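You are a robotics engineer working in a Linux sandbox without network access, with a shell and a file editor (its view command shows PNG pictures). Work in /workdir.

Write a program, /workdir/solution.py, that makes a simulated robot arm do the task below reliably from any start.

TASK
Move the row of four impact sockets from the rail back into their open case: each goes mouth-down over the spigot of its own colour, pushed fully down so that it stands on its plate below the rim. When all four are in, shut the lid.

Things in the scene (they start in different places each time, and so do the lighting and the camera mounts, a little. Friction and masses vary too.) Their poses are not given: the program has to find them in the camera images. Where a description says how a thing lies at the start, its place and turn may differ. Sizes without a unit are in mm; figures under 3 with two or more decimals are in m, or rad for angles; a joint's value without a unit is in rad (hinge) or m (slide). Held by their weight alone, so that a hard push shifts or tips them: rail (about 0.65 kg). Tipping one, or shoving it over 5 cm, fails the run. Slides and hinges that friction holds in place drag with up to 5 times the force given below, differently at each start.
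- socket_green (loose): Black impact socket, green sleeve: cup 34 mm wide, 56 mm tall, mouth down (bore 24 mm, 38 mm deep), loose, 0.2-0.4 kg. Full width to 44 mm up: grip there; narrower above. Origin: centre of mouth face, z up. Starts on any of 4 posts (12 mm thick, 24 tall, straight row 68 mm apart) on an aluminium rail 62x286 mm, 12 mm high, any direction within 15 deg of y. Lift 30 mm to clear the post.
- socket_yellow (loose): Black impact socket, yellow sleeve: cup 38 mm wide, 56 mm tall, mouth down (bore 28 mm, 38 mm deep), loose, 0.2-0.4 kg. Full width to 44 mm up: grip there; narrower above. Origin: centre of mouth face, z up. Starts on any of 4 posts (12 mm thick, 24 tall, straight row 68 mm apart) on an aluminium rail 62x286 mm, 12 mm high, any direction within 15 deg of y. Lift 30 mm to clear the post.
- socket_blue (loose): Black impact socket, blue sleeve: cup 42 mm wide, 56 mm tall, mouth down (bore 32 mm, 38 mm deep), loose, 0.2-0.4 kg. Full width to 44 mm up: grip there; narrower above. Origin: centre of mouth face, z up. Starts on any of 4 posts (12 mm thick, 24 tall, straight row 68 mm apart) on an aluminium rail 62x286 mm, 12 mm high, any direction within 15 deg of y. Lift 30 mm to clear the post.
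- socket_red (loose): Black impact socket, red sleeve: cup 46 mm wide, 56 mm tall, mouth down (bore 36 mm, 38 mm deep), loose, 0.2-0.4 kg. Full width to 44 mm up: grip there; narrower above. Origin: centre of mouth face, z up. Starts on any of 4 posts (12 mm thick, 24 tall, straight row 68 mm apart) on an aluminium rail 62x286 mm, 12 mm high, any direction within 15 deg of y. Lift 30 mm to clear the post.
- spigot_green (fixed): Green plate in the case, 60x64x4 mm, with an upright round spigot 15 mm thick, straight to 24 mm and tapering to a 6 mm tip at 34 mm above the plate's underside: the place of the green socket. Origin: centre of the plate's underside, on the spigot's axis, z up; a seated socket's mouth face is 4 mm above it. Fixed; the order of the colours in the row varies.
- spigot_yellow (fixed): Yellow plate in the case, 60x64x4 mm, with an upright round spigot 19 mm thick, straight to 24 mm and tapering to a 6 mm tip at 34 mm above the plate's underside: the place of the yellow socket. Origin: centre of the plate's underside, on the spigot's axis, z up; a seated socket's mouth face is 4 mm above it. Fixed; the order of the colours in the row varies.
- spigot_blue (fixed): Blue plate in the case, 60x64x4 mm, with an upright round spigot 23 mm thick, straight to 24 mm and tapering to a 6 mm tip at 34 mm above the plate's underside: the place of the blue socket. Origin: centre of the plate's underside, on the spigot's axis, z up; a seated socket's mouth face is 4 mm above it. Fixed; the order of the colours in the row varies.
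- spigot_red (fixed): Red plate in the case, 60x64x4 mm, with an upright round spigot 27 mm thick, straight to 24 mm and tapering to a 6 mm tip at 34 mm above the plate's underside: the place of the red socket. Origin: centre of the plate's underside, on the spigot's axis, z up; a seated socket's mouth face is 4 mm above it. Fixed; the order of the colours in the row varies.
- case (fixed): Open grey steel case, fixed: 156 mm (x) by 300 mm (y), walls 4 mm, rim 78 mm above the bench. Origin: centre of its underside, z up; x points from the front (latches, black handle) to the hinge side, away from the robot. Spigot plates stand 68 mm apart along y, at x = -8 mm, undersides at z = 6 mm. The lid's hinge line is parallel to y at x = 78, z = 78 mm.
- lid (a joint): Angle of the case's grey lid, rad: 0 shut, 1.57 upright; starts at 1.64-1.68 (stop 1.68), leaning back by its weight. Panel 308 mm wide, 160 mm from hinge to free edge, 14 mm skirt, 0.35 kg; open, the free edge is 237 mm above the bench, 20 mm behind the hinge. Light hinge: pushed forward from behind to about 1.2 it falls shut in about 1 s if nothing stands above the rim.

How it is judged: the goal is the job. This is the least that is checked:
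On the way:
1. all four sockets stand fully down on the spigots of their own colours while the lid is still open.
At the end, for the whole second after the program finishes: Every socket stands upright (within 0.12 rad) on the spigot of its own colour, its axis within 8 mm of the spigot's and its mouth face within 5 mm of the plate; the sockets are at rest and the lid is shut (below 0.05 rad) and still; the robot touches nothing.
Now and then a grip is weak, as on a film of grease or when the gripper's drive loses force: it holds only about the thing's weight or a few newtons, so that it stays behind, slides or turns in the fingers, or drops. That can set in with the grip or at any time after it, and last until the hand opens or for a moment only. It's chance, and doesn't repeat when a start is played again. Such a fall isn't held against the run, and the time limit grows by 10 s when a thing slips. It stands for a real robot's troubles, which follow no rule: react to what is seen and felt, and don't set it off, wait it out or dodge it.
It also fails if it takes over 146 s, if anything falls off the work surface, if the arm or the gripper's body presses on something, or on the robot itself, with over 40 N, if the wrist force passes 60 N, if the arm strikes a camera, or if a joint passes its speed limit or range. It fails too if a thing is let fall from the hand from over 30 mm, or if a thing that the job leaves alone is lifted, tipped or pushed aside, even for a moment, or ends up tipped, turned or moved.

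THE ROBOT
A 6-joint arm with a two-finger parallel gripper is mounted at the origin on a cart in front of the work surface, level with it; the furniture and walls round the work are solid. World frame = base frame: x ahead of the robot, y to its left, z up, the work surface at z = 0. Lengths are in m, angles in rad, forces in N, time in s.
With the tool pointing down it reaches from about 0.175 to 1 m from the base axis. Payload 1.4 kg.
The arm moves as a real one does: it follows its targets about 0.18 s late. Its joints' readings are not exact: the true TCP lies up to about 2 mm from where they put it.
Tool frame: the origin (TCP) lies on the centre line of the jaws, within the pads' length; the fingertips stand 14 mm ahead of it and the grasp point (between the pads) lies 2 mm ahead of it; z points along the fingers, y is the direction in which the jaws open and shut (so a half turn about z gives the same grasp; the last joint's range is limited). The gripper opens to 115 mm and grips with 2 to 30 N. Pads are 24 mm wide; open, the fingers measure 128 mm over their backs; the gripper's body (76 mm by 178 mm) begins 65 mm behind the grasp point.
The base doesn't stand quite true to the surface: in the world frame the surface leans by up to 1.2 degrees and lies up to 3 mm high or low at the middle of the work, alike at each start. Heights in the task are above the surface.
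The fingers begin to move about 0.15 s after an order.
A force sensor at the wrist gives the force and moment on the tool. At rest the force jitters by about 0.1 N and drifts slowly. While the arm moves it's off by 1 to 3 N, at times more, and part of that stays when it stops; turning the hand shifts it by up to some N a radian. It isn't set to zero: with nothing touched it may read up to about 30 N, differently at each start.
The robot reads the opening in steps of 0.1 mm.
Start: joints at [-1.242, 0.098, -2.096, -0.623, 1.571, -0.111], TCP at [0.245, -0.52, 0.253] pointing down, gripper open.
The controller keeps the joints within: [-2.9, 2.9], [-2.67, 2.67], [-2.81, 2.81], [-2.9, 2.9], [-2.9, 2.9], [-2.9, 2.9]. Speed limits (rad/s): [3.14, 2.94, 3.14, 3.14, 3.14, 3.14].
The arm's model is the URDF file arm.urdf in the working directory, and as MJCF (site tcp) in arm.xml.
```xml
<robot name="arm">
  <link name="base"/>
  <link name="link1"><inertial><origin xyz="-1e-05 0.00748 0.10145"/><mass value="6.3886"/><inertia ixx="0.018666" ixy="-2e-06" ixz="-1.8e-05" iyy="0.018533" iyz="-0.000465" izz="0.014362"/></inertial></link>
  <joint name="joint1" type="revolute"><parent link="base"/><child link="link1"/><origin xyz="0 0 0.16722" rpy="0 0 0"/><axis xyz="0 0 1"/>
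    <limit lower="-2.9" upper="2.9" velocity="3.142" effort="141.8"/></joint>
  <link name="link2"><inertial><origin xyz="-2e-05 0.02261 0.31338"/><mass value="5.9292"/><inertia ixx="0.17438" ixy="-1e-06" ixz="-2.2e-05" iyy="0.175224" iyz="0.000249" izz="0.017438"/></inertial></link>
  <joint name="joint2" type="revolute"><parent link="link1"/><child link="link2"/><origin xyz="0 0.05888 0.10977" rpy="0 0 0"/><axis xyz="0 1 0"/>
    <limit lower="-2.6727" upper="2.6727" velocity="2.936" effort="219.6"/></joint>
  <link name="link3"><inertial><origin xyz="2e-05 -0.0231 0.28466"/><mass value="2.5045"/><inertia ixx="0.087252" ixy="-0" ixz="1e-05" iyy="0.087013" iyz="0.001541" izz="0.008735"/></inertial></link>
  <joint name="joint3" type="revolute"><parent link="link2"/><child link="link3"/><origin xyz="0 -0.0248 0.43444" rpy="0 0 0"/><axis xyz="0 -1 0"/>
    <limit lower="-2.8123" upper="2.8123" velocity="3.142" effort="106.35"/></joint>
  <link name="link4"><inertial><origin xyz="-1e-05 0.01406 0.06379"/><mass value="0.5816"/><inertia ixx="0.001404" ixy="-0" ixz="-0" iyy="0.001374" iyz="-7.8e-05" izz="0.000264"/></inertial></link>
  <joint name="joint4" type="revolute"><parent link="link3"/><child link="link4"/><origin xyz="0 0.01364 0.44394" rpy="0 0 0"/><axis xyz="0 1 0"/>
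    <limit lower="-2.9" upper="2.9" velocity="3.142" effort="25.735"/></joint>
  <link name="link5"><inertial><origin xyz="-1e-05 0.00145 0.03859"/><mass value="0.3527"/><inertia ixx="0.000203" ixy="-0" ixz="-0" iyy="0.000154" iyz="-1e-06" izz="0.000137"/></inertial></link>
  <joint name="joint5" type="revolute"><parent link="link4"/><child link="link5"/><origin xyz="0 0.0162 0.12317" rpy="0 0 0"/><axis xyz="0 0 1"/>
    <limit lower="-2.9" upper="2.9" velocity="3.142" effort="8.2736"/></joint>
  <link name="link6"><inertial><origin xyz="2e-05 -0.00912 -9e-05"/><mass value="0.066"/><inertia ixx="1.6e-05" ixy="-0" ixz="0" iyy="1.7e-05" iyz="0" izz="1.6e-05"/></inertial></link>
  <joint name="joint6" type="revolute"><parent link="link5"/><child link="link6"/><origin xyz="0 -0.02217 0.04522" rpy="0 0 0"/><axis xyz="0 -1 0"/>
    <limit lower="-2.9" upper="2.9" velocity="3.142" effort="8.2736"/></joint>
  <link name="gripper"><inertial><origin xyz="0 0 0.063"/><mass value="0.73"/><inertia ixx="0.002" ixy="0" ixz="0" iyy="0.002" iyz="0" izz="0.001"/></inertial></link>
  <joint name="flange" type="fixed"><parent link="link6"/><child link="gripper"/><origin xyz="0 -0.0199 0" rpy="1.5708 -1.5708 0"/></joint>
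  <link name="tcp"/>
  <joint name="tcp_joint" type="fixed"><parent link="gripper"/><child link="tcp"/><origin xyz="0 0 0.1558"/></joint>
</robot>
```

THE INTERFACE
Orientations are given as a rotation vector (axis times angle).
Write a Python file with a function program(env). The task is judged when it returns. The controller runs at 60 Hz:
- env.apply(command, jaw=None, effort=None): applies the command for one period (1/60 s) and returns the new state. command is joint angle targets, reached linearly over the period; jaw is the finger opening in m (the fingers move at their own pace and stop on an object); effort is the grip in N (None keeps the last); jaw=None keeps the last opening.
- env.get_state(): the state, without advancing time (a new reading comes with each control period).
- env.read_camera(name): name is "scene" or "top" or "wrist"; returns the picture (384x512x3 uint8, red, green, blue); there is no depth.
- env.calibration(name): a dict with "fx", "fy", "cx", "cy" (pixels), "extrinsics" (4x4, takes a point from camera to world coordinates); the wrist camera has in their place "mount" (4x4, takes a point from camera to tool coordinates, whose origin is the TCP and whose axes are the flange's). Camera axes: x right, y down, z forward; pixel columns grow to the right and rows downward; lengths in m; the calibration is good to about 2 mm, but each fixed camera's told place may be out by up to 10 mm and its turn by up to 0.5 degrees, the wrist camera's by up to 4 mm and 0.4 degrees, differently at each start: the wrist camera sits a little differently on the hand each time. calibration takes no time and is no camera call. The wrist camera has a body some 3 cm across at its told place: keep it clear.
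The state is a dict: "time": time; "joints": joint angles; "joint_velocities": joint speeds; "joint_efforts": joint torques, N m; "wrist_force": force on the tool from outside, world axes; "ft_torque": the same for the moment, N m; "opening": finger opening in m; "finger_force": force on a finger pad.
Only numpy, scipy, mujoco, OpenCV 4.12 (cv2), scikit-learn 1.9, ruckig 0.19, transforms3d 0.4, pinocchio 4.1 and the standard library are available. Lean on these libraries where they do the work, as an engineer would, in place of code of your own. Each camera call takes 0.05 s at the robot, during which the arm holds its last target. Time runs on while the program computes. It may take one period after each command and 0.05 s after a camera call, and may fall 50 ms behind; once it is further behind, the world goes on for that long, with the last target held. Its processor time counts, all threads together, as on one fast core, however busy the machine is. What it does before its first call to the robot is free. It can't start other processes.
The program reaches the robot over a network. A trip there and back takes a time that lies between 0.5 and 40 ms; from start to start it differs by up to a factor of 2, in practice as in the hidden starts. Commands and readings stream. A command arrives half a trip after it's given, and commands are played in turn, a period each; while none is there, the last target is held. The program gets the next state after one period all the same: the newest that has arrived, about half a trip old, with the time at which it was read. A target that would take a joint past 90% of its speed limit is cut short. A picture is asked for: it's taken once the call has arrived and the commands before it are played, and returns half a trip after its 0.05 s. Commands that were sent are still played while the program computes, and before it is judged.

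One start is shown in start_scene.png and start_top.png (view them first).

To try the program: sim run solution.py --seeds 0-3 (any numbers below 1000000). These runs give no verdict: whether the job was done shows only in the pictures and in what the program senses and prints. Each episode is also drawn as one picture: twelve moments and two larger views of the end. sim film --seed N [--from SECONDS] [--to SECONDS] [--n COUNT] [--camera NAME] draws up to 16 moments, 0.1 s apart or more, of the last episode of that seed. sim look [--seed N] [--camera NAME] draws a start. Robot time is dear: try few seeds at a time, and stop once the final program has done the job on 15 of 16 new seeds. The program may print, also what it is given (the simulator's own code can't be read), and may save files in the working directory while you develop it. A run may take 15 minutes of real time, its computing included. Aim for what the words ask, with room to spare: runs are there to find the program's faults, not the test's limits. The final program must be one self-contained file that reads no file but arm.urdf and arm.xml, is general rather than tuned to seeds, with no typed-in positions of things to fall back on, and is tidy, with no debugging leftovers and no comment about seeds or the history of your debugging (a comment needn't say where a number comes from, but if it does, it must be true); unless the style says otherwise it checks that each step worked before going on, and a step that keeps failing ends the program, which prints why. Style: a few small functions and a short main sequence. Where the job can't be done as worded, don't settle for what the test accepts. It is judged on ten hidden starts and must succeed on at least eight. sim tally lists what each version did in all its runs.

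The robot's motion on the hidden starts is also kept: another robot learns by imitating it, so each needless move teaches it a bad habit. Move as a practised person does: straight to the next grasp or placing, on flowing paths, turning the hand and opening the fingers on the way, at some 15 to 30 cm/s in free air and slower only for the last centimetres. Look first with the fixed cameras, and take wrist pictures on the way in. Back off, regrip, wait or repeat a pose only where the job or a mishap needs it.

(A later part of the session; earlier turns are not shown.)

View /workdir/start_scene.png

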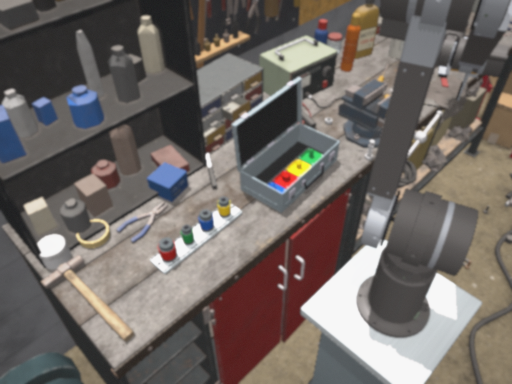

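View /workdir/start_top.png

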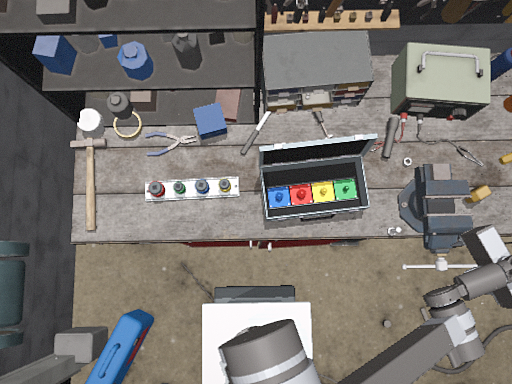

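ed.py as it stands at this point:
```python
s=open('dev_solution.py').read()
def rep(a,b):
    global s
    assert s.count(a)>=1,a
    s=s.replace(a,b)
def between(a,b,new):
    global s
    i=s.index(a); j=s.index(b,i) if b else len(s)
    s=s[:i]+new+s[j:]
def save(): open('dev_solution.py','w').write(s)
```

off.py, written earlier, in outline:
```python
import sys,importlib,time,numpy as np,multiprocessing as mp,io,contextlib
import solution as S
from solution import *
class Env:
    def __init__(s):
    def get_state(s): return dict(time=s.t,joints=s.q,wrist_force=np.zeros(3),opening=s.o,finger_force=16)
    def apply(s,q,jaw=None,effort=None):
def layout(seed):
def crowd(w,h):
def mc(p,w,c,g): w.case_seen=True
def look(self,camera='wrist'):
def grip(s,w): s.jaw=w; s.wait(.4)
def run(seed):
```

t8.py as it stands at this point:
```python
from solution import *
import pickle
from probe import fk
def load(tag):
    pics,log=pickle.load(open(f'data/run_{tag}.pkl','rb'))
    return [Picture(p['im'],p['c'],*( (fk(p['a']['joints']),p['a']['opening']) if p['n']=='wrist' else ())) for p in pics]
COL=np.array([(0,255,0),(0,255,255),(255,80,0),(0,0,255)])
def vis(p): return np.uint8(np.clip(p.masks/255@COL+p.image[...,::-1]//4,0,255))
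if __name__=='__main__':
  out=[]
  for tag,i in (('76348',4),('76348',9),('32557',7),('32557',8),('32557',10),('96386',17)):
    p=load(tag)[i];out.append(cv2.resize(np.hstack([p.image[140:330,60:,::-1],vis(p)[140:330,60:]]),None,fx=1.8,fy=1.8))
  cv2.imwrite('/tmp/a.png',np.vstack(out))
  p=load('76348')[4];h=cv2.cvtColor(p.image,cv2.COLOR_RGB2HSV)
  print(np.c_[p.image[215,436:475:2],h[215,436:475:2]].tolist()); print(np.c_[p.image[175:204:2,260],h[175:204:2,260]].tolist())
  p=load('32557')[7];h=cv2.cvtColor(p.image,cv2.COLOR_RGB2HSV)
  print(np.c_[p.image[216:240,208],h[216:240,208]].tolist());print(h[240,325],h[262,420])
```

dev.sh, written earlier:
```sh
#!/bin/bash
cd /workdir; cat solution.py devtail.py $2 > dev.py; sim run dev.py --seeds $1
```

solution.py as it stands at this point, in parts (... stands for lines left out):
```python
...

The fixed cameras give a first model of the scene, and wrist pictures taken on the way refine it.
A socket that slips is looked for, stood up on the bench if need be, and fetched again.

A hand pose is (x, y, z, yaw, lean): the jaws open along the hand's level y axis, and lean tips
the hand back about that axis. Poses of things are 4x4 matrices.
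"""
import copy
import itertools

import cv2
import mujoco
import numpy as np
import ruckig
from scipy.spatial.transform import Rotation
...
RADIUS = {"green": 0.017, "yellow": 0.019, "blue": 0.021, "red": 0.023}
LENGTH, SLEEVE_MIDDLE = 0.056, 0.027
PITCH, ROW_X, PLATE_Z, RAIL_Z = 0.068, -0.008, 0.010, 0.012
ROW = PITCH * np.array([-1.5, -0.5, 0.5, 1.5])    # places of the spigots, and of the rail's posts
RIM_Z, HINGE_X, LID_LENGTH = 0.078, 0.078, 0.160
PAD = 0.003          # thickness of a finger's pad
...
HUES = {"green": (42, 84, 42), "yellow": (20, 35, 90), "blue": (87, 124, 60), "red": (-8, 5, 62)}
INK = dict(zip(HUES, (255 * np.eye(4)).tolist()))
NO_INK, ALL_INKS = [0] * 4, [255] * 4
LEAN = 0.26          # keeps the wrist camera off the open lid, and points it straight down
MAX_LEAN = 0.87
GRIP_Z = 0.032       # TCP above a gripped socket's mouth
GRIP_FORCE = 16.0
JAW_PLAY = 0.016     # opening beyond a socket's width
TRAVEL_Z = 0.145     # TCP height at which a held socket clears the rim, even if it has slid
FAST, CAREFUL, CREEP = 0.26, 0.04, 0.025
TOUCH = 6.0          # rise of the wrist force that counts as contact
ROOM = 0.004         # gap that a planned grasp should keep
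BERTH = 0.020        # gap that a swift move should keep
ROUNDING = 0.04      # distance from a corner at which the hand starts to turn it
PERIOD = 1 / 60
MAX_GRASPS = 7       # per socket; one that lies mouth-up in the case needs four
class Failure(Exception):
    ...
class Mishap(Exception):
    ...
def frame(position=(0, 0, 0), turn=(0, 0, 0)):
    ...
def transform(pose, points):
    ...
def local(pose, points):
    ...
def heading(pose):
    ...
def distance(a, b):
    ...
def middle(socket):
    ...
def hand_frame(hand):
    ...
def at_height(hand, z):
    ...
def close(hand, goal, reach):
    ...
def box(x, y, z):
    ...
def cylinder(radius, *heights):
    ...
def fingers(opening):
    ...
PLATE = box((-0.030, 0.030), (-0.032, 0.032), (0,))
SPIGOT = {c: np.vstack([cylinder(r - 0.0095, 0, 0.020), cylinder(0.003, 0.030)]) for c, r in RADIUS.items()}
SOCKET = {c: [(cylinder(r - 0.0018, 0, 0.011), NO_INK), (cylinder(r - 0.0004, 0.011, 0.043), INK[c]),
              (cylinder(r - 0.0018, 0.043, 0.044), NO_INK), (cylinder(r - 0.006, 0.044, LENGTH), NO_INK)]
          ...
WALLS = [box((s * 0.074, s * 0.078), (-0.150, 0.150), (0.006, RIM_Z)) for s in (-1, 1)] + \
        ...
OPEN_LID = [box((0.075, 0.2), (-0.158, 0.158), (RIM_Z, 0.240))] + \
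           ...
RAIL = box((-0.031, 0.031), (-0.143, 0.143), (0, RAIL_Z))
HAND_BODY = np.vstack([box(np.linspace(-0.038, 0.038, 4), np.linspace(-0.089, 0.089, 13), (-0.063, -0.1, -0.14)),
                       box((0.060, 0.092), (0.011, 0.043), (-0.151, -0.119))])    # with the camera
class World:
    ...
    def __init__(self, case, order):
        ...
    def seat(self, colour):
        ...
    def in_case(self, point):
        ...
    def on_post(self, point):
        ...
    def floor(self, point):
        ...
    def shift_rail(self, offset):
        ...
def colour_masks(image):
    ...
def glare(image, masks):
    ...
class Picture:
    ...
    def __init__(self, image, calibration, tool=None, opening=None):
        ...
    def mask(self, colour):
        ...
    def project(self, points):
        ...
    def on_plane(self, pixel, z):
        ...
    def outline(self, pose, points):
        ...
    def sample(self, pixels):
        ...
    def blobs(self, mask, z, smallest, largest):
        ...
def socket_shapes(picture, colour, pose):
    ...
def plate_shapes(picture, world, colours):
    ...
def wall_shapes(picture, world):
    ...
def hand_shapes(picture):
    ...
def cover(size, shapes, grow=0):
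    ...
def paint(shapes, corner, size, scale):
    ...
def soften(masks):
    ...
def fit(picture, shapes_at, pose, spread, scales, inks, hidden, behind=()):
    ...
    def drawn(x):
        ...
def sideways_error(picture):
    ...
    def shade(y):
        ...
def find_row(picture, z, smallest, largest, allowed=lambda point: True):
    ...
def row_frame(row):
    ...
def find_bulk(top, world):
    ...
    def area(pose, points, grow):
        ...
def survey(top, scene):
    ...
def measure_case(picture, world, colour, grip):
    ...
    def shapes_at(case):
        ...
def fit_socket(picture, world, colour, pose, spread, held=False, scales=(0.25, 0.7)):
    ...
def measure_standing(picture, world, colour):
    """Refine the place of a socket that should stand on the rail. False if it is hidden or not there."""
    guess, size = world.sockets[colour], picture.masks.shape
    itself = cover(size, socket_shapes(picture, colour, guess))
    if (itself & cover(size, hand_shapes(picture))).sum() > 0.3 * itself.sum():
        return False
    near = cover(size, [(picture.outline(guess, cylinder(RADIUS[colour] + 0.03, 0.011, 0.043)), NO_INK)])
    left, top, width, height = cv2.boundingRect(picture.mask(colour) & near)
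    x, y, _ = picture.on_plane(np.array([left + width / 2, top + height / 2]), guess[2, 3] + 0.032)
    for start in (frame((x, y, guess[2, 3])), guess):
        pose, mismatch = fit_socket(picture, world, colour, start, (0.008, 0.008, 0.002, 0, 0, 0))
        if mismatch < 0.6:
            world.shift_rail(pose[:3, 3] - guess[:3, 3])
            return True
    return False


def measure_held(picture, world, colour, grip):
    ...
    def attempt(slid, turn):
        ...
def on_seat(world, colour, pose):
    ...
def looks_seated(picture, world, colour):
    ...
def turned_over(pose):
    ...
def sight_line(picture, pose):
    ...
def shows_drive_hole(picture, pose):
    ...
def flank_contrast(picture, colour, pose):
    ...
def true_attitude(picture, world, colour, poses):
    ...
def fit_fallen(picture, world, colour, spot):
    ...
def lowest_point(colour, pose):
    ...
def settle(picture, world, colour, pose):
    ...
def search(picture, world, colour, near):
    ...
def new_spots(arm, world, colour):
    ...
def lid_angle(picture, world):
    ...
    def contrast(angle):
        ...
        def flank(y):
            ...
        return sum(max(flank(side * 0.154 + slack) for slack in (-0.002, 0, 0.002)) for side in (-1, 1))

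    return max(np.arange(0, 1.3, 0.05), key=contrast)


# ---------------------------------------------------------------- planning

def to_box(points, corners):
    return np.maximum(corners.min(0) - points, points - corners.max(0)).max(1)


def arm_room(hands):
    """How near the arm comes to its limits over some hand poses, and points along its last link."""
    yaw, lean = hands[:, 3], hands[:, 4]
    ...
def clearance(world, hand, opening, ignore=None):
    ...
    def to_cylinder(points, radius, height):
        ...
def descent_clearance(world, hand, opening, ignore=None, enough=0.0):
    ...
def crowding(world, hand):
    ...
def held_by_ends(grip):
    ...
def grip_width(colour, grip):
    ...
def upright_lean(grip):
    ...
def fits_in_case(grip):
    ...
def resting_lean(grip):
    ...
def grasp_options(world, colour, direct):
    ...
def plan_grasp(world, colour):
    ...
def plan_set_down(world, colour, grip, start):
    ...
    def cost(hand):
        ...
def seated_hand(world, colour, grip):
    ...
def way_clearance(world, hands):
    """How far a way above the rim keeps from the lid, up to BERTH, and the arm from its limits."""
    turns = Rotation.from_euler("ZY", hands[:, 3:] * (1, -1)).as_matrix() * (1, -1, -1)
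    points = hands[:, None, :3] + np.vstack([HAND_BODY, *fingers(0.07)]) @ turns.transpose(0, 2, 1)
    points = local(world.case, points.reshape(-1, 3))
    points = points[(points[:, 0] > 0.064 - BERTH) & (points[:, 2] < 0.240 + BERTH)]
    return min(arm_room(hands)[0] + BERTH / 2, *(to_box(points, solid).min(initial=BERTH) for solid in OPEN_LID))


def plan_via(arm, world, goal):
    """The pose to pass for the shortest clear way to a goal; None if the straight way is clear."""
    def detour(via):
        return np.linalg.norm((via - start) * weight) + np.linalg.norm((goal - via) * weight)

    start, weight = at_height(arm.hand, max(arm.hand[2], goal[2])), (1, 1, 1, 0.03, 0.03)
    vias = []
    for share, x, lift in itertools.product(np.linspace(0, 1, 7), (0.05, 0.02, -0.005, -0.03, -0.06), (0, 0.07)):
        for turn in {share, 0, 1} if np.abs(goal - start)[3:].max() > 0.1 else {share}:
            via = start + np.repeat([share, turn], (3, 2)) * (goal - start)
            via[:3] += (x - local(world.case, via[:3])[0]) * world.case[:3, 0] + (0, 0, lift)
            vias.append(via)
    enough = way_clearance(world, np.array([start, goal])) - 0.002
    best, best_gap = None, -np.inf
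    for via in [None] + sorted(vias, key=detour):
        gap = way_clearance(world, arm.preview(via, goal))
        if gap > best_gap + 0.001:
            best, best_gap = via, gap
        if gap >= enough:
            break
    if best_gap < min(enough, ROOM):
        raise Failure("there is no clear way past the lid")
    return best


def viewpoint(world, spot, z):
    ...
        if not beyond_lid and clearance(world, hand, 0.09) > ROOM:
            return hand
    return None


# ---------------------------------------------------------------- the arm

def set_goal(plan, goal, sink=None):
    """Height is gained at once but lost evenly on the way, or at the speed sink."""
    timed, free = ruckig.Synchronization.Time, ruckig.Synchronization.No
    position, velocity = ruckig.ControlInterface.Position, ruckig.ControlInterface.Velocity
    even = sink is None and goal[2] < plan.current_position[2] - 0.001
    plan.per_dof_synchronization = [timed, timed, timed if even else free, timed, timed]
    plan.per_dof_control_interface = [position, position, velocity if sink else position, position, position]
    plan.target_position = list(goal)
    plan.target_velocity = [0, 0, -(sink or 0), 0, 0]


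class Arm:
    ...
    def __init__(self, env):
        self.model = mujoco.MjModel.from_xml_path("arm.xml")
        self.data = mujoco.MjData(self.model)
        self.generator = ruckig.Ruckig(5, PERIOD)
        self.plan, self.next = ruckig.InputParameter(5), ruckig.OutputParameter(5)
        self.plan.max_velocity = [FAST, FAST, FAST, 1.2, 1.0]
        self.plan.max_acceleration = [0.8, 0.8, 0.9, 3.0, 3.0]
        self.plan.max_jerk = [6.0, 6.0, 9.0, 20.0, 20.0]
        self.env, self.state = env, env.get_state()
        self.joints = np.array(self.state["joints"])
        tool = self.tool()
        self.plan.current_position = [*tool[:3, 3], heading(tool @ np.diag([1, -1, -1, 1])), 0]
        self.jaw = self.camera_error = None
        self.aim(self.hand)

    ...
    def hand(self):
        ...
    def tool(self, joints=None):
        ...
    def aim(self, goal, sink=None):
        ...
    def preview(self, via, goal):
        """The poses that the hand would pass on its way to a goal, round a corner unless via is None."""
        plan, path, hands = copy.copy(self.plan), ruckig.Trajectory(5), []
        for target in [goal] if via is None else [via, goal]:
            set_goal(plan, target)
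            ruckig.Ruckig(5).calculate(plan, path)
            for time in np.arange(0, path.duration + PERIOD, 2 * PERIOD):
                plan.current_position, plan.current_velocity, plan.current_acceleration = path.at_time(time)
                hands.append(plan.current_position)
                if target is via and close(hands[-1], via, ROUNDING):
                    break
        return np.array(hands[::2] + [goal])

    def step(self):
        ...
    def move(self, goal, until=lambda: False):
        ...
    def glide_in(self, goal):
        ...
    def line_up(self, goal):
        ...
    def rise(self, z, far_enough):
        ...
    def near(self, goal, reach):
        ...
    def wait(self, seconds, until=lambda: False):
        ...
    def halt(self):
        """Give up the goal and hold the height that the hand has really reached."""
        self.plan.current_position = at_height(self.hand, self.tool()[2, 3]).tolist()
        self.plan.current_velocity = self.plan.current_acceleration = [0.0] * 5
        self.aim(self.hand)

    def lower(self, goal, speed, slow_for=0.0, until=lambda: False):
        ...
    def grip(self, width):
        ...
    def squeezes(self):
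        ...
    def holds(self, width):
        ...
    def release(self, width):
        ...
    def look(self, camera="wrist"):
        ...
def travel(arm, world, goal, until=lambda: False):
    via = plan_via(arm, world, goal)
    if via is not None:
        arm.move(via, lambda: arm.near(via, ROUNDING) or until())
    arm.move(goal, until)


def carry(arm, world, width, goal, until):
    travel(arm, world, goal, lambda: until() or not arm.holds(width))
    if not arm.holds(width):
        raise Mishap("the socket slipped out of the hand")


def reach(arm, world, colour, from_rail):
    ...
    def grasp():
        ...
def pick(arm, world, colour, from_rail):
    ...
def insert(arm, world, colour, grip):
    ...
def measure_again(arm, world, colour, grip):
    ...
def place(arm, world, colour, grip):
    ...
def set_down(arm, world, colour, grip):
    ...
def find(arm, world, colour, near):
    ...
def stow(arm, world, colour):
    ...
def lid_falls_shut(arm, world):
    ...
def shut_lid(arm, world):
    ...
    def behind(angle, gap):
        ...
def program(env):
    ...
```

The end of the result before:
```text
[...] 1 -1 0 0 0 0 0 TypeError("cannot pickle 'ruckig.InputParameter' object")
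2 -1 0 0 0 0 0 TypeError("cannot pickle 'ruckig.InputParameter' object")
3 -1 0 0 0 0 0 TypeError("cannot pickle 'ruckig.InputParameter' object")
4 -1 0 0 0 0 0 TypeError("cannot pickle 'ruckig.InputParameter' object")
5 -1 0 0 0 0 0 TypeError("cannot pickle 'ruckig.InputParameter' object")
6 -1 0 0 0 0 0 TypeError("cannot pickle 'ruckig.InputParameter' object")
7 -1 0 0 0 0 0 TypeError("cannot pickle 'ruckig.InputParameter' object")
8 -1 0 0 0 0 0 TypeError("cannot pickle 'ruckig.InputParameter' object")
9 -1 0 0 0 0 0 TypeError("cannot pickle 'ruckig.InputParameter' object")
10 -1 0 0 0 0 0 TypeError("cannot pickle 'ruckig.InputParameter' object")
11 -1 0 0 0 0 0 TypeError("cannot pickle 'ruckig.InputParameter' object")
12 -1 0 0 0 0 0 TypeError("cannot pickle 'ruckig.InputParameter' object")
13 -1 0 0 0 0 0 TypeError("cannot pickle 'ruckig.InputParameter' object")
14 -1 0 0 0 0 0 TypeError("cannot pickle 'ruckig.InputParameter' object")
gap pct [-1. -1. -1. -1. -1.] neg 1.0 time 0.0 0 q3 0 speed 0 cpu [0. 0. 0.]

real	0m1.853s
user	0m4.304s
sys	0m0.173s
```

```bash
cd /workdir && cat > e3.py <<'EOF'
from ed import *
rep("import copy\n","")
rep("arm_room(hands)[0] + BERTH / 2","2 * arm_room(hands)[0]")
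rep('''def set_goal(''','''def new_plan(position, velocity=(0,) * 5, acceleration=(0,) * 5):
    plan = ruckig.InputParameter(5)
    plan.max_velocity = [FAST, FAST, FAST, 1.2, 1.0]
    plan.max_acceleration = [0.8, 0.8, 0.9, 3.0, 3.0]
    plan.max_jerk = [6.0, 6.0, 9.0, 20.0, 20.0]
    plan.current_position, plan.current_velocity, plan.current_acceleration = position, velocity, acceleration
    return plan


def set_goal(''')
between("        self.generator = ruckig","        self.env, self.state",'''        self.generator, self.next = ruckig.Ruckig(5, PERIOD), ruckig.OutputParameter(5)
''')
rep("self.plan.current_position = [*tool[:3, 3], heading(tool @ np.diag([1, -1, -1, 1])), 0]","self.plan = new_plan([*tool[:3, 3], heading(tool @ np.diag([1, -1, -1, 1])), 0])")
between("        plan, path, hands = copy","        return np.array(hands[::2]",'''        state = self.plan.current_position, self.plan.current_velocity, self.plan.current_acceleration
        path, hands = ruckig.Trajectory(5), []
        for target in [goal] if via is None else [via, goal]:
            plan = new_plan(*state)
            set_goal(plan, target)
            ruckig.Ruckig(5).calculate(plan, path)
            for time in np.arange(0, path.duration + PERIOD, 2 * PERIOD):
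                state = path.at_time(time)
                hands.append(state[0])
                if target is via and close(state[0], via, ROUNDING):
                    break
''')
rep('''        self.plan.current_position = at_height(self.hand, self.tool()[2, 3]).tolist()
        self.plan.current_velocity = self.plan.current_acceleration = [0.0] * 5
''','''        self.plan = new_plan(at_height(self.hand, self.tool()[2, 3]).tolist())
''')
save()
EOF
python e3.py; grep -v '#DEV' dev_solution.py > solution.py; export OMP_NUM_THREADS=1 OPENBLAS_NUM_THREADS=1; time python off.py 200
```

```text
yellow: this grip won't seat it; setting it down for a fresh one
106 -1 0 0 0 0 0 AttributeError("'NoneType' object has no attribute 'masks'")
122 0.0056 5.4 33.5 2.678 1.48 0.141 [ 0.116 -0.319]
130 0.0068 3.7 32.5 2.584 1.01 0.035 [0.034 0.33 ]
174 0.0073 4.1 33.3 2.682 1.57 0.083 [ 0.097 -0.316]
16 0.0084 3.2 33.2 2.689 1.07 0.038 [ 0.108 -0.333]
56 0.0085 2.6 33.7 2.69 1.12 0.046 [0.078 0.356]
152 0.0086 2.6 31.3 2.666 1.11 0.095 [ 0.035 -0.32 ]
144 0.0087 4.2 31.4 2.523 1.31 0.016 [ 0.039 -0.321]
168 0.0088 5.2 33.9 2.699 1.13 0.114 [0.095 0.358]
88 0.0091 3.8 33.8 2.632 1.31 0.112 [0.052 0.317]
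120 0.0092 4.9 33.8 2.716 1.38 0.099 [0.073 0.329]
167 0.0092 4.9 32.5 2.638 0.98 0.044 [ 0.085 -0.336]
181 0.0092 3.9 32.5 2.554 1.02 0.011 [ 0.06  -0.356]
41 0.01 3.0 32.7 2.564 1.04 0.037 [ 0.062 -0.348]
136 0.0105 3.1 32.0 2.629 0.95 0.037 [ 0.063 -0.321]
gap pct [0.006788 0.009195 0.01117  0.0125   0.0129  ] neg 0.005 time 33.8535 38.6 q3 2.774 speed 1.59 cpu [0.037  0.0951 0.237 ]

real	1m0.516s
user	3m37.361s
sys	0m0.249s
```

```bash
cd /workdir && cat > e4.py <<'EOF'
from ed import *
between("def plan_via(","    enough = way_clearance",'''def corners(world, start, goal, under_way):
    """Corners to try on the way to a goal: none, the one being headed for, then others by their detour."""
    def detour(via):
        return sum(np.linalg.norm((via - end) * (1, 1, 1, 0.03, 0.03)) for end in (start, goal))

    yield None
    if under_way is not None:
        yield under_way
    vias = []
    for share, x, lift in itertools.product(np.linspace(0, 1, 7), (0.05, 0.02, -0.005, -0.03, -0.06), (0, 0.07)):
        for turn in {share, 0, 1} if np.abs(goal - start)[3:].max() > 0.1 else {share}:
            via = start + np.repeat([share, turn], (3, 2)) * (goal - start)
            via[:3] += (x - local(world.case, via[:3])[0]) * world.case[:3, 0] + (0, 0, lift)
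            vias.append(via)
    yield from sorted(vias, key=detour)


def plan_via(arm, world, goal):
    """The pose to pass for the shortest clear way to a goal; None if the straight way is clear."""
    start = at_height(arm.hand, max(arm.hand[2], goal[2]))
''')
rep("for via in [None] + sorted(vias, key=detour):","for via in corners(world, start, goal, arm.via):")
rep("self.jaw = self.camera_error = None","self.jaw = self.via = self.camera_error = None")
between("    via = plan_via(arm, world, goal)","def carry(",'''    """Head for a goal above the rim, round the lid and the arm's base; may be broken off and taken up again."""
    arm.via = plan_via(arm, world, goal)
    if arm.via is not None:
        arm.move(arm.via, lambda: arm.near(arm.via, ROUNDING) or until())
    if not until():
        arm.via = None
        arm.move(goal, until)


''')
rep("def to_box(points, corners):\n    return np.maximum(corners.min(0) - points, points - corners.max(0)).max(1)","def to_box(points, solid):\n    return np.maximum(solid.min(0) - points, points - solid.max(0)).max(1)")
save()
EOF
python e4.py; grep -v '#DEV' dev_solution.py > solution.py; export OMP_NUM_THREADS=1 OPENBLAS_NUM_THREADS=1; time python off.py 400; python - <<'EOF'
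from off import *
np.set_printoptions(precision=3,suppress=True)
w=layout(106); print(w.case[:3,3],heading(w.case),w.rail[:3,3],heading(w.rail))
for c in sorted(RADIUS,key=lambda c:distance(w.sockets[c][:3,3],w.case[:3,3])):
    h,g=plan_grasp(w,c); print(c,h,fits_in_case(g)); w.sockets[c]=w.seat(c)
EOF
```

```text
yellow: this grip won't seat it; setting it down for a fresh one
green: this grip won't seat it; setting it down for a fresh one
106 -1 0 0 0 0 0 AttributeError("'NoneType' object has no attribute 'masks'")
278 -1 0 0 0 0 0 AttributeError("'NoneType' object has no attribute 'masks'")
342 0.0058 4.1 31.9 2.627 1.1 0.102 [ 0.052 -0.347]
130 0.0068 3.7 32.5 2.584 1.01 0.058 [0.034 0.33 ]
385 0.0071 4.0 31.7 2.551 0.98 0.052 [ 0.046 -0.355]
174 0.0073 4.1 33.2 2.668 1.57 0.056 [ 0.097 -0.316]
330 0.0077 4.8 32.7 2.505 0.85 0.033 [ 0.065 -0.356]
16 0.0084 3.2 33.1 2.689 1.07 0.066 [ 0.108 -0.333]
56 0.0085 2.6 33.7 2.69 1.12 0.044 [0.078 0.356]
152 0.0086 2.6 31.1 2.666 1.11 0.094 [ 0.035 -0.32 ]
144 0.0087 4.2 31.4 2.523 1.31 0.02 [ 0.039 -0.321]
168 0.0088 5.2 33.9 2.699 1.13 0.14 [0.095 0.358]
306 0.0088 2.9 33.7 2.633 1.54 0.073 [0.094 0.351]
88 0.0091 3.8 33.8 2.632 1.31 0.127 [0.052 0.317]
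120 0.0092 4.9 34.0 2.716 1.38 0.098 [0.073 0.329]
gap pct [0.007097 0.009995 0.01178  0.0125   0.0129  ] neg 0.005 time 33.92225 39.0 q3 2.774 speed 1.88 cpu [0.039  0.0931 0.249 ]
[0.453 0.083 0.   ] 0.038056157359513 [ 0.411 -0.284  0.   ] -0.11059680339781955
blue [ 0.422 -0.182  0.044  0.038  0.26 ] True
red [ 0.415 -0.25   0.044  0.038  0.26 ] True
green [ 0.407 -0.318  0.044 -0.66   0.26 ] True
yellow [ 0.4   -0.385  0.044 -1.184  0.52 ] False

real	1m51.974s
user	7m9.543s
sys	0m0.327s
```

```bash
cd /workdir && ./dev.sh 204,205
```

```text
seed 204: ran (34.83 s, 0.05 s of it while the program computed)
  peaks (forces smoothed over 0.04 s; joint_speed as a share of its limit): {'wrist_N': 19.92, 'joint_speed': 0.35}
  printed:
    grasp [ 0.5387 -0.0216  0.044  -0.0682  0.26  ] 0.004 True (0, np.float64(0.2599999999999998))
    camera 0.0007500000000000067
    standing green [ 0.5321 -0.0157  0.01  ] 0.07363353
    standing green [ 0.531  -0.0183  0.0081] 0.13910872
    via [ 0.447  -0.0125  0.145  -0.0682  0.26  ] 0.01029060026093273 0.0090619099861472
    held green [ 0.0001  0.0004 -0.0017] [-0.006   0.0009  1.    ] 0.13877895
    via [ 0.447  -0.0125  0.145  -0.0682  0.26  ] 0.010494628614792056 0.008494628614792056
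    case [0.4441 0.2491 0.0007] -0.059351424508112746 0.022518914
    touch True -0.0009 7.1583
    seated green [0.0024 0.0004 0.0019] 0.026838843
    grasp [ 0.5315 -0.0863  0.0401 -0.0594  0.26  ] 0.004 True (0, np.float64(0.2599999999999998))
    via [ 0.4481 -0.0207  0.145  -0.0594  0.26  ] 0.02 0.018000000000000002
    standing red [ 0.534  -0.0872  0.0075] 0.15907268
    via [ 0.4474 -0.0326  0.145  -0.0594  0.26  ] 0.02 0.018000000000000002
    held red [-0.0006 -0.0003  0.0005] [-0.0019  0.0007  1.    ] 0.0793718
    via [ 0.4474 -0.0326  0.145  -0.0594  0.26  ] 0.02 0.018000000000000002
    touch True 0.0012 14.0833
    seated red [0.0021 0.0004 0.0008] 0.012372152
    grasp [ 0.5345 -0.1552  0.0395 -0.0594  0.26  ] 0.004 True (0, np.float64(0.2599999999999998))
    via [ 0.4476 -0.0283  0.145  -0.0594  0.26  ] 0.02 0.018000000000000002
    standing blue [ 0.5355 -0.1545  0.0058] 0.17104137
    via [ 0.4254  0.0189  0.145  -0.0594  0.26  ] 0.02 0.018000000000000002
    held blue [ 0.0002 -0.0003  0.0007] [-0.0025  0.0014  1.    ] 0.073123455
    via [ 0.4254  0.0189  0.145  -0.0594  0.26  ] 0.02 0.018000000000000002
    touch True 0.0028 21.4167
    seated blue [0.0012 0.0006 0.0046] 0.020292232
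    grasp [ 0.536  -0.2225  0.0378 -0.0594  0.26  ] 0.004 True (0, np.float64(0.2599999999999998))
    via [ 0.4477 -0.0277  0.145  -0.0594  0.26  ] 0.02 0.018000000000000002
    standing yellow [ 0.5377 -0.2225  0.0047] 0.15821938
    via [ 0.4472 -0.0352  0.145  -0.0594  0.26  ] 0.01870178861505231 0.018000000000000002
    held yellow [ 0.0004 -0.0002  0.0009] [-0.0042  0.0026  1.    ] 0.07758129
    via [ 0.4472 -0.0352  0.145  -0.0594  0.26  ] 0.018742110224787382 0.018000000000000002
    touch True -0.0007 29.075
    seated yellow [ 0.0023  0.0004 -0.0007] 0.023387128
    lid 0.0 0.0
    done: four sockets seated and the lid shut
    TAG 10613 end 33.475
seed 205: ran (34.88 s, 0.54 s of it while the program computed)
  peaks (forces smoothed over 0.04 s; joint_speed as a share of its limit): {'wrist_N': 19.07, 'joint_speed': 0.4}
  printed:
    grasp [ 0.414  -0.089   0.044  -0.0831  0.26  ] 0.004 True (0, np.float64(0.2599999999999998))
    camera -0.00024999999999999415
    standing yellow [ 0.4221 -0.0935  0.0118] 0.065541305
    standing yellow [ 0.4218 -0.0933  0.0103] 0.16564569
    held yellow [-0.0008  0.     -0.0019] [-0.0025  0.0011  1.    ] 0.13105804
    case [0.4887 0.1853 0.0027] -0.08159786387248123 0.027375368
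    touch True -0.0007 6.2083
    seated yellow [ 0.0022 -0.0001  0.0008] 0.033370465
    grasp [ 0.4245 -0.1613  0.0423 -0.0816  0.26  ] 0.004 True (0, np.float64(0.2599999999999998))
    via None 0.012885973070371266 0.018000000000000002
    standing blue [ 0.4236 -0.1617  0.0087] 0.1336513
    held blue [ 0.0004 -0.      0.0001] [-0.0052  0.0034  1.    ] 0.088245235
    touch True 0.0008 12.2167
    seated blue [ 0.0022 -0.0001  0.0027] 0.019823806
    grasp [ 0.4263 -0.2296  0.0407 -0.0816  0.26  ] 0.004 True (0, np.float64(0.2599999999999998))
    standing red [ 0.4261 -0.2296  0.0084] 0.1535453
    held red [ 0.0002 -0.0002  0.0001] [-0.0045  0.0039  1.    ] 0.074772894
    touch True 0.0037 19.275
    seated red [ 0.0013 -0.0003  0.0059] 0.028840309
    grasp [ 0.4288 -0.2976  0.0404 -0.0816  0.26  ] 0.004 True (0, np.float64(0.2599999999999998))
    hidden
    green: the socket is not standing where it was seen
    hole 0.4514669494521032
    fallen green [ 0.4283 -0.2966  0.0284] [ 0.0212 -0.0156  0.9997] 0.1270951 13
    grasp [ 0.4288 -0.2973  0.0404 -0.0816  0.26  ] 0.004 True (0, np.float64(0.26000258187919956))
    held green [-0.0007  0.0006 -0.0046] [-0.007   0.0073  0.9999] 0.16854379
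    touch True -0.0008 29.1833
    seated green [0.0026 0.0001 0.0031] 0.033110507
    lid 0.0 0.0
    done: four sockets seated and the lid shut
    TAG 54907 end 33.5167
seed 204 drawn, picture: /workdir/pics/film_59_204.png
seed 205 drawn, picture: /workdir/pics/film_59_205.png
2 run
```

```bash
cd /workdir && cat > t24.py <<'EOF'
from t8 import *
np.set_printoptions(precision=4,suppress=True)
P=load('54907'); w=survey(P[0],P[1]); w.shift_rail(np.array([0.4288,-0.2976,0.0084])-w.sockets['green'][:3,3])
p=[p for p in P if p.tool is not None and p.tool[1,3]<-0.27][0]; print(p.tool[:3,3],p.opening)
g=w.sockets['green']; it=cover(p.masks.shape,socket_shapes(p,'green',g)); print((it&cover(p.masks.shape,hand_shapes(p))).sum()/it.sum())
near = cover(p.masks.shape, [(p.outline(g, cylinder(RADIUS['green'] + 0.03, 0.011, 0.043)), NO_INK)])
l,t,wi,h=cv2.boundingRect(p.mask('green')&near); x,y,_=p.on_plane(np.array([l+wi/2,t+h/2]),g[2,3]+.032)
for s in (frame((x,y,g[2,3])),g,frame((0.006,0,0))@g,frame((-0.008,0.002,0))@g):
    a,m=fit_socket(p,w,'green',s,(0.008,0.008,0.002,0,0,0)); print(s[:3,3],a[:3,3],m)
cv2.imwrite('/tmp/a.png',np.hstack([p.image[...,::-1],vis(p)]))
EOF
python t24.py
```

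View /tmp/a.png

```text
[ 0.4331 -0.2853  0.1428] 0.050004
0.3213859020310633
[ 0.4278 -0.2962  0.0084] [ 0.4284 -0.2977  0.0074] 0.1430016
[ 0.4288 -0.2976  0.0084] [ 0.4283 -0.2977  0.0072] 0.14154382
[ 0.4348 -0.2976  0.0084] [ 0.4284 -0.2977  0.0077] 0.148908
[ 0.4208 -0.2956  0.0084] [ 0.4283 -0.2976  0.0072] 0.14128987
```

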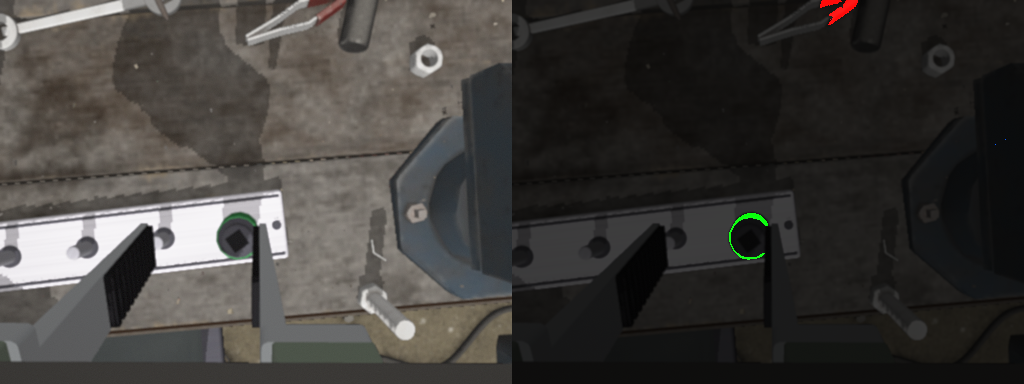

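```bash
cd /workdir && python - <<'EOF'
from ed import *
rep(".sum() > 0.3 * itself.sum()",".sum() > 0.55 * itself.sum()")
rep('''    turns = Rotation.from_euler("ZY"''','''    hands = np.c_[hands[:, :2], np.maximum(hands[:, 2], TRAVEL_Z), hands[:, 3:]]
    turns = Rotation.from_euler("ZY"''')
rep("How far a way above the rim keeps","How far a way, at travel height or more, keeps")
save()
EOF
grep -v '#DEV' dev_solution.py > solution.py; awk 'length>119' solution.py; OMP_NUM_THREADS=1 OPENBLAS_NUM_THREADS=1 python off.py 300 | tail -14; sim run solution.py --seeds 300-303
```

```text
130 0.0068 3.7 32.5 2.584 1.01 0.056 [0.034 0.33 ]
174 0.0073 4.1 33.2 2.668 1.57 0.059 [ 0.097 -0.316]
16 0.0084 3.2 33.0 2.689 1.07 0.036 [ 0.108 -0.333]
56 0.0085 2.6 33.7 2.69 1.12 0.045 [0.078 0.356]
152 0.0086 2.6 31.3 2.666 1.11 0.029 [ 0.035 -0.32 ]
144 0.0087 4.2 31.4 2.523 1.31 0.019 [ 0.039 -0.321]
168 0.0088 5.2 33.9 2.699 1.13 0.101 [0.095 0.358]
88 0.0091 3.8 33.9 2.632 1.31 0.174 [0.052 0.317]
120 0.0092 4.9 33.9 2.716 1.49 0.052 [0.073 0.329]
181 0.0092 3.9 32.5 2.554 1.02 0.011 [ 0.06  -0.356]
201 0.0096 2.9 33.2 2.625 1.02 0.032 [0.051 0.357]
122 0.0099 4.5 33.2 2.668 1.86 0.18 [ 0.116 -0.319]
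167 0.0099 4.9 32.5 2.601 0.98 0.019 [ 0.085 -0.336]
gap pct [0.007295 0.009995 0.0122   0.0126   0.0129  ] neg 0.006666666666666667 time 33.870333333333335 38.6 q3 2.774 speed 1.88 cpu [0.008 0.038 0.18 ]
seed 300: ran (1.41 s)
  peaks (forces smoothed over 0.04 s; joint_speed as a share of its limit): {'wrist_N': 0.02, 'joint_speed': 0.0}
  printed:
    stopped: the four plates of the case were not found
seed 301: ran (37.82 s, 0.11 s of it while the program computed)
  peaks (forces smoothed over 0.04 s; joint_speed as a share of its limit): {'wrist_N': 32.31, 'joint_speed': 0.36}
  printed:
    done: four sockets seated and the lid shut
seed 302: ran (37.57 s, 0.36 s of it while the program computed)
  peaks (forces smoothed over 0.04 s; joint_speed as a share of its limit): {'wrist_N': 22.35, 'joint_speed': 0.41}
  printed:
    done: four sockets seated and the lid shut
seed 303: ran (42.22 s, 0.67 s of it while the program computed)
  peaks (forces smoothed over 0.04 s; joint_speed as a share of its limit): {'wrist_N': 26.88, 'joint_speed': 0.41}
  printed:
    red: this grip won't seat it; setting it down for a fresh one
    done: four sockets seated and the lid shut
seed 301 drawn, picture: /workdir/pics/film_63_301.png
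seed 302 drawn, picture: /workdir/pics/film_63_302.png
seed 303 drawn, picture: /workdir/pics/film_63_303.png
4 run
```

```bash
cd /workdir && cat > getlooks.sh <<'EOF'
for s in $(seq $1 $2); do for c in top; do f=$(sim look --seed $s --camera $c | sed -n 's/.*picture: //p'); mv $f data/looks/${c}_$s.png; done; done
EOF
time bash getlooks.sh 300 300; time bash getlooks.sh 1000 1099; ./dev.sh 303
```

```text
seed 303: ran (42.42 s, 0.67 s of it while the program computed)
  peaks (forces smoothed over 0.04 s; joint_speed as a share of its limit): {'wrist_N': 20.89, 'joint_speed': 0.41}
  printed:
    grasp [ 0.5756  0.1154  0.052  -0.7599  0.65  ] -0.0009 False (0, np.float64(0.6499999999999999))
    via [ 0.4792  0.1214  0.145  -0.7599  0.65  ] 0.015659178024464315 0.013659178024464315
    camera 0.00425000000000001
    standing red [0.5775 0.1129 0.0122] 0.09297742
    standing red [0.5758 0.1121 0.0109] 0.14539467
    red: this grip won't seat it; setting it down for a fresh one
    set down [ 0.4715  0.148   0.0389 -0.7854  0.65  ] 0
    hole 0.5849407347419568
    fallen red [0.477  0.1465 0.0293] [0.0019 0.0157 0.9999] 0.20050803 13
    grasp [ 0.4768  0.1469  0.0309 -0.0618  0.26  ] 0.004 True (0, np.float64(0.26000004019748424))
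    held red [-0.0002  0.0001  0.0031] [-0.0107 -0.0022  0.9999] 0.08246741
    case [ 0.4376 -0.1144 -0.0058] -0.05687842102042841 0.01932923
    touch True 0.005 15.125
    seated red [0.0006 0.0008 0.0062] 0.030859144
    grasp [ 0.5468  0.1736  0.0429 -0.0569  0.26  ] 0.004 True (0, np.float64(0.2599999999999998))
    via [ 0.4688  0.082   0.215  -0.0569  0.26  ] 0.018257307077087837 0.018000000000000002
    standing green [0.5445 0.1773 0.0084] 0.19553341
    via [ 0.4707  0.1148  0.215  -0.0569  0.26  ] 0.02 0.018000000000000002
    held green [-0.0009  0.0004  0.0034] [0.0024 0.0005 1.    ] 0.08504806
    touch True 0.0019 21.9333
    seated green [ 0.0017 -0.0011  0.0029] 0.033876143
    grasp [ 0.5156  0.2388  0.0404 -0.0569  0.26  ] 0.004 True (0, np.float64(0.2599999999999998))
    via [ 0.4735  0.1645  0.145  -0.0569  0.26  ] 0.02 0.018000000000000002
    standing yellow [0.5152 0.2389 0.0079] 0.18406297
    via [ 0.4437  0.0811  0.145  -0.0569  0.26  ] 0.02 0.018000000000000002
    held yellow [-0.0006  0.0002  0.006 ] [-0.0027 -0.001   1.    ] 0.07029882
    via [ 0.4437  0.0811  0.145  -0.0569  0.26  ] 0.02 0.018000000000000002
    touch True 0.0035 29.325
    seated yellow [ 0.0017 -0.0004  0.0024] 0.046187922
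    grasp [ 0.4863  0.3004  0.0399 -0.0569  0.26  ] 0.004 True (0, np.float64(0.2599999999999998))
    standing blue [0.4857 0.3011 0.0083] 0.16986564
    held blue [-0.0001  0.0003  0.0061] [-0.0034 -0.002   1.    ] 0.084827505
    touch True 0.0044 36.7167
    seated blue [ 0.0011 -0.0008  0.002 ] 0.045728624
    lid 0.0 0.0
    done: four sockets seated and the lid shut
    TAG 64522 end 41.1167
seed 303 drawn, picture: /workdir/pics/film_64_303.png
1 run

real	0m0.298s
user	0m0.040s
sys	0m0.006s

real	4m49.980s
user	0m4.110s
sys	0m0.989s
```

View /workdir/pics/film_64_303.png

```bash
cd /workdir && cat > t25.py <<'EOF'
from t8 import *
import glob,re
np.set_printoptions(precision=3,suppress=True)
pics,log=pickle.load(open('data/run_47609.pkl','rb')); ct=pics[0]['c']
bad=[]
for f in sorted(glob.glob('data/looks/top_*.png')):
    s=int(re.findall(r'\d+',f)[0]); p=Picture(cv2.imread(f)[...,::-1].copy(),ct)
    try:
        w=survey(p,p); out=[]
        for c in sorted(RADIUS,key=lambda c:distance(w.sockets[c][:3,3],w.case[:3,3])):
            h,g=plan_grasp(w,c); out.append((round(float(h[3]-heading(w.case)),2),bool(fits_in_case(g)))); w.sockets[c]=w.seat(c)
        if any(o!=(0,True) for o in out): print(s,w.case[:2,3],local(w.case,w.rail[:3,3])[:2],round(heading(w.rail),2),out)
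    except Failure as e: print(s,e); bad.append(np.hstack([p.image[90:290,:,::-1],vis(p)[90:290]]))
cv2.imwrite('/tmp/a.png',cv2.resize(np.vstack(bad),None,fx=1.7,fy=1.7))
EOF
python t25.py
```

View /tmp/a.png

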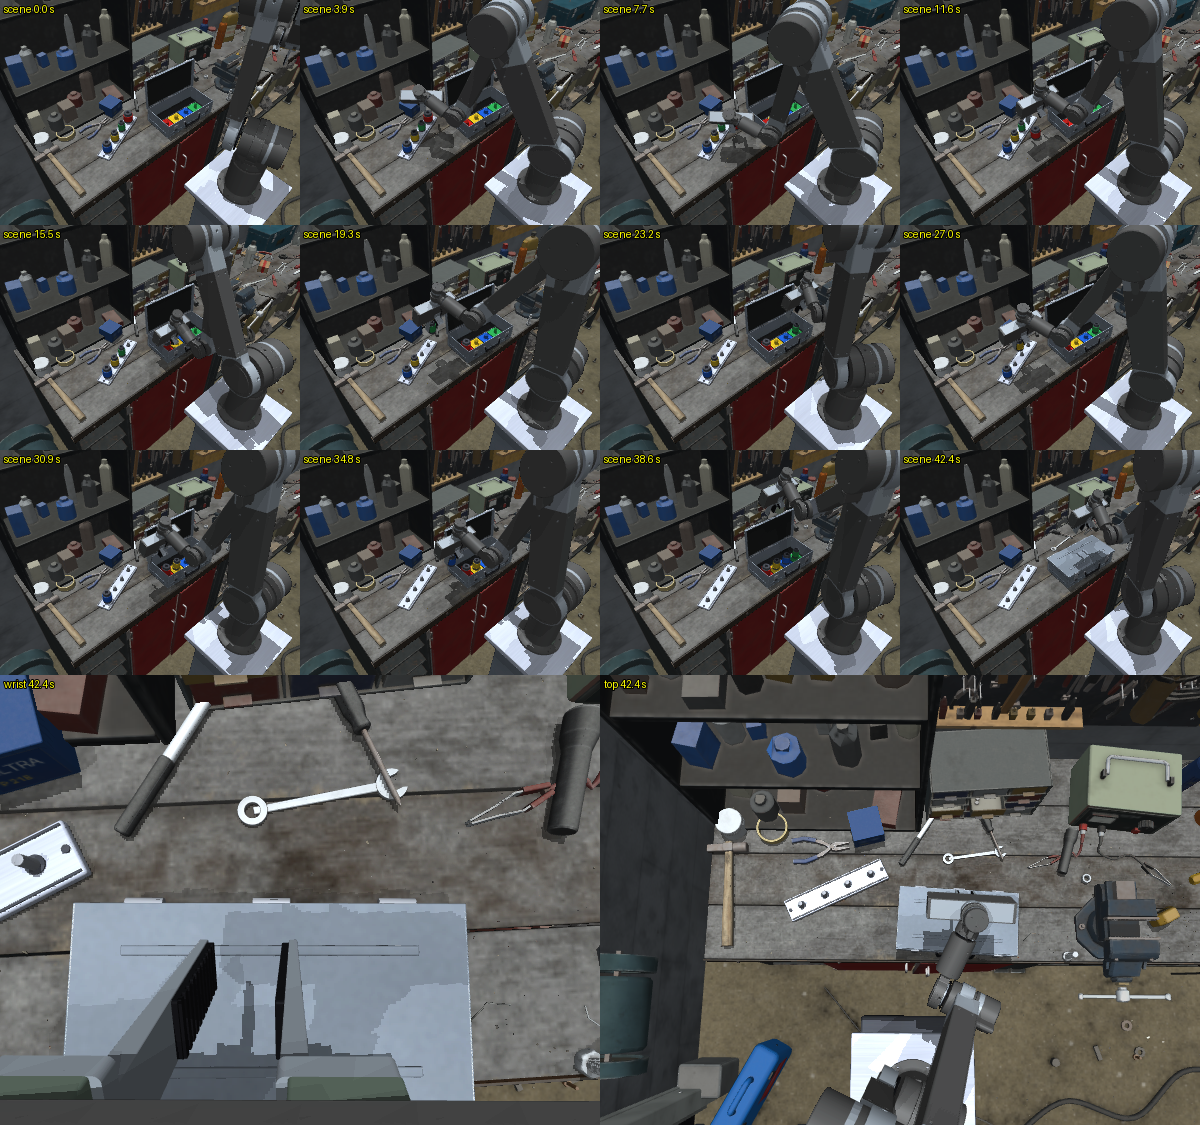

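```text
1001 [0.483 0.249] [-0.073 -0.511] -0.17 [(0.0, True), (0.0, True), (0.0, True), (1.22, True)]
1013 [0.495 0.234] [-0.048 -0.499] -0.06 [(0.0, True), (0.0, True), (0.0, True), (0.7, True)]
1015 [ 0.434 -0.224] [0.032 0.321] 0.27 [(-1.22, True), (0.0, True), (0.0, True), (0.0, True)]
1023 [0.483 0.262] [-0.056 -0.516] -0.13 [(0.0, True), (0.0, True), (0.0, True), (1.05, True)]
1028 [ 0.504 -0.214] [-0.043  0.338] 0.3 [(0.0, True), (0.17, True), (0.0, True), (0.0, True)]
1039 [0.475 0.086] [-0.056 -0.331] 0.32 [(0.0, True), (0.0, True), (0.0, True), (0.87, True)]
1044 [0.46  0.139] [-0.052 -0.383] 0.06 [(0.0, True), (0.0, True), (0.0, True), (0.87, True)]
1050 [0.434 0.243] [ 0.025 -0.482] 0.28 [(0.0, True), (0.0, True), (0.0, True), (-1.05, True)]
1052 [0.452 0.169] [-0.02  -0.423] -0.22 [(0.0, True), (0.0, True), (0.0, True), (-0.17, True)]
1053 [0.473 0.145] [ 0.083 -0.353] -0.07 [(0.52, True), (0.0, True), (0.0, True), (0.0, True)]
1054 [0.489 0.27 ] [-0.098 -0.483] -0.08 [(0.0, True), (0.0, True), (0.0, True), (-0.7, True)]
1056 [0.46  0.199] [ 0.017 -0.434] -0.07 [(0.0, True), (0.0, True), (0.0, True), (0.7, True)]
1057 [0.488 0.223] [ 0.037 -0.462] -0.32 [(0.0, True), (0.0, True), (0.0, True), (-0.7, True)]
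1063 [0.421 0.142] [ 0.021 -0.421] 0.03 [(0.0, True), (0.0, True), (0.0, True), (0.87, True)]
1065 [ 0.481 -0.185] [0.022 0.325] 0.48 [(-0.52, True), (0.0, True), (0.0, True), (0.0, True)]
1072 [0.476 0.185] [-0.037 -0.433] -0.33 [(0.0, True), (0.0, True), (0.0, True), (-0.7, True)]
1077 [ 0.46  -0.238] [0.083 0.327] 0.06 [(-1.57, True), (0.0, True), (0.0, True), (0.0, True)]
1081 the four sockets were not found
1085 [0.446 0.155] [ 0.11  -0.333] 0.08 [(0.87, True), (0.0, True), (0.0, True), (0.0, True)]
1086 [0.479 0.052] [-0.012 -0.325] -0.27 [(0.0, True), (-0.17, True), (0.0, True), (0.7, True)]
1088 [0.478 0.131] [ 0.041 -0.342] -0.05 [(0.17, True), (0.0, True), (0.0, True), (0.0, True)]
1090 [0.481 0.202] [-0.013 -0.492] -0.55 [(0.0, True), (0.17, True), (0.0, True), (-1.4, True)]
1096 [0.454 0.244] [-0.047 -0.488] -0.24 [(-0.17, True), (0.0, True), (0.0, True), (0.0, True)]
11 [0.438 0.068] [ 0.015 -0.336] -0.06 [(0.0, True), (0.0, True), (0.0, True), (-1.05, True)]
23 [0.509 0.27 ] [-0.006 -0.481] 0.15 [(0.0, True), (0.0, True), (0.0, True), (-0.7, True)]
29 [0.452 0.165] [ 0.011 -0.413] -0.06 [(0.0, True), (0.0, True), (0.0, True), (-1.05, True)]
300 the four plates of the case were not found
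34 [0.504 0.147] [-0.075 -0.381] -0.05 [(0.0, True), (0.0, True), (0.0, True), (-0.87, True)]
4 [0.456 0.181] [ 0.041 -0.325] -0.18 [(0.52, True), (0.0, True), (0.0, True), (0.0, True)]
8 [0.497 0.209] [-0.074 -0.447] -0.12 [(0.0, True), (0.0, True), (0.0, True), (1.05, True)]
```

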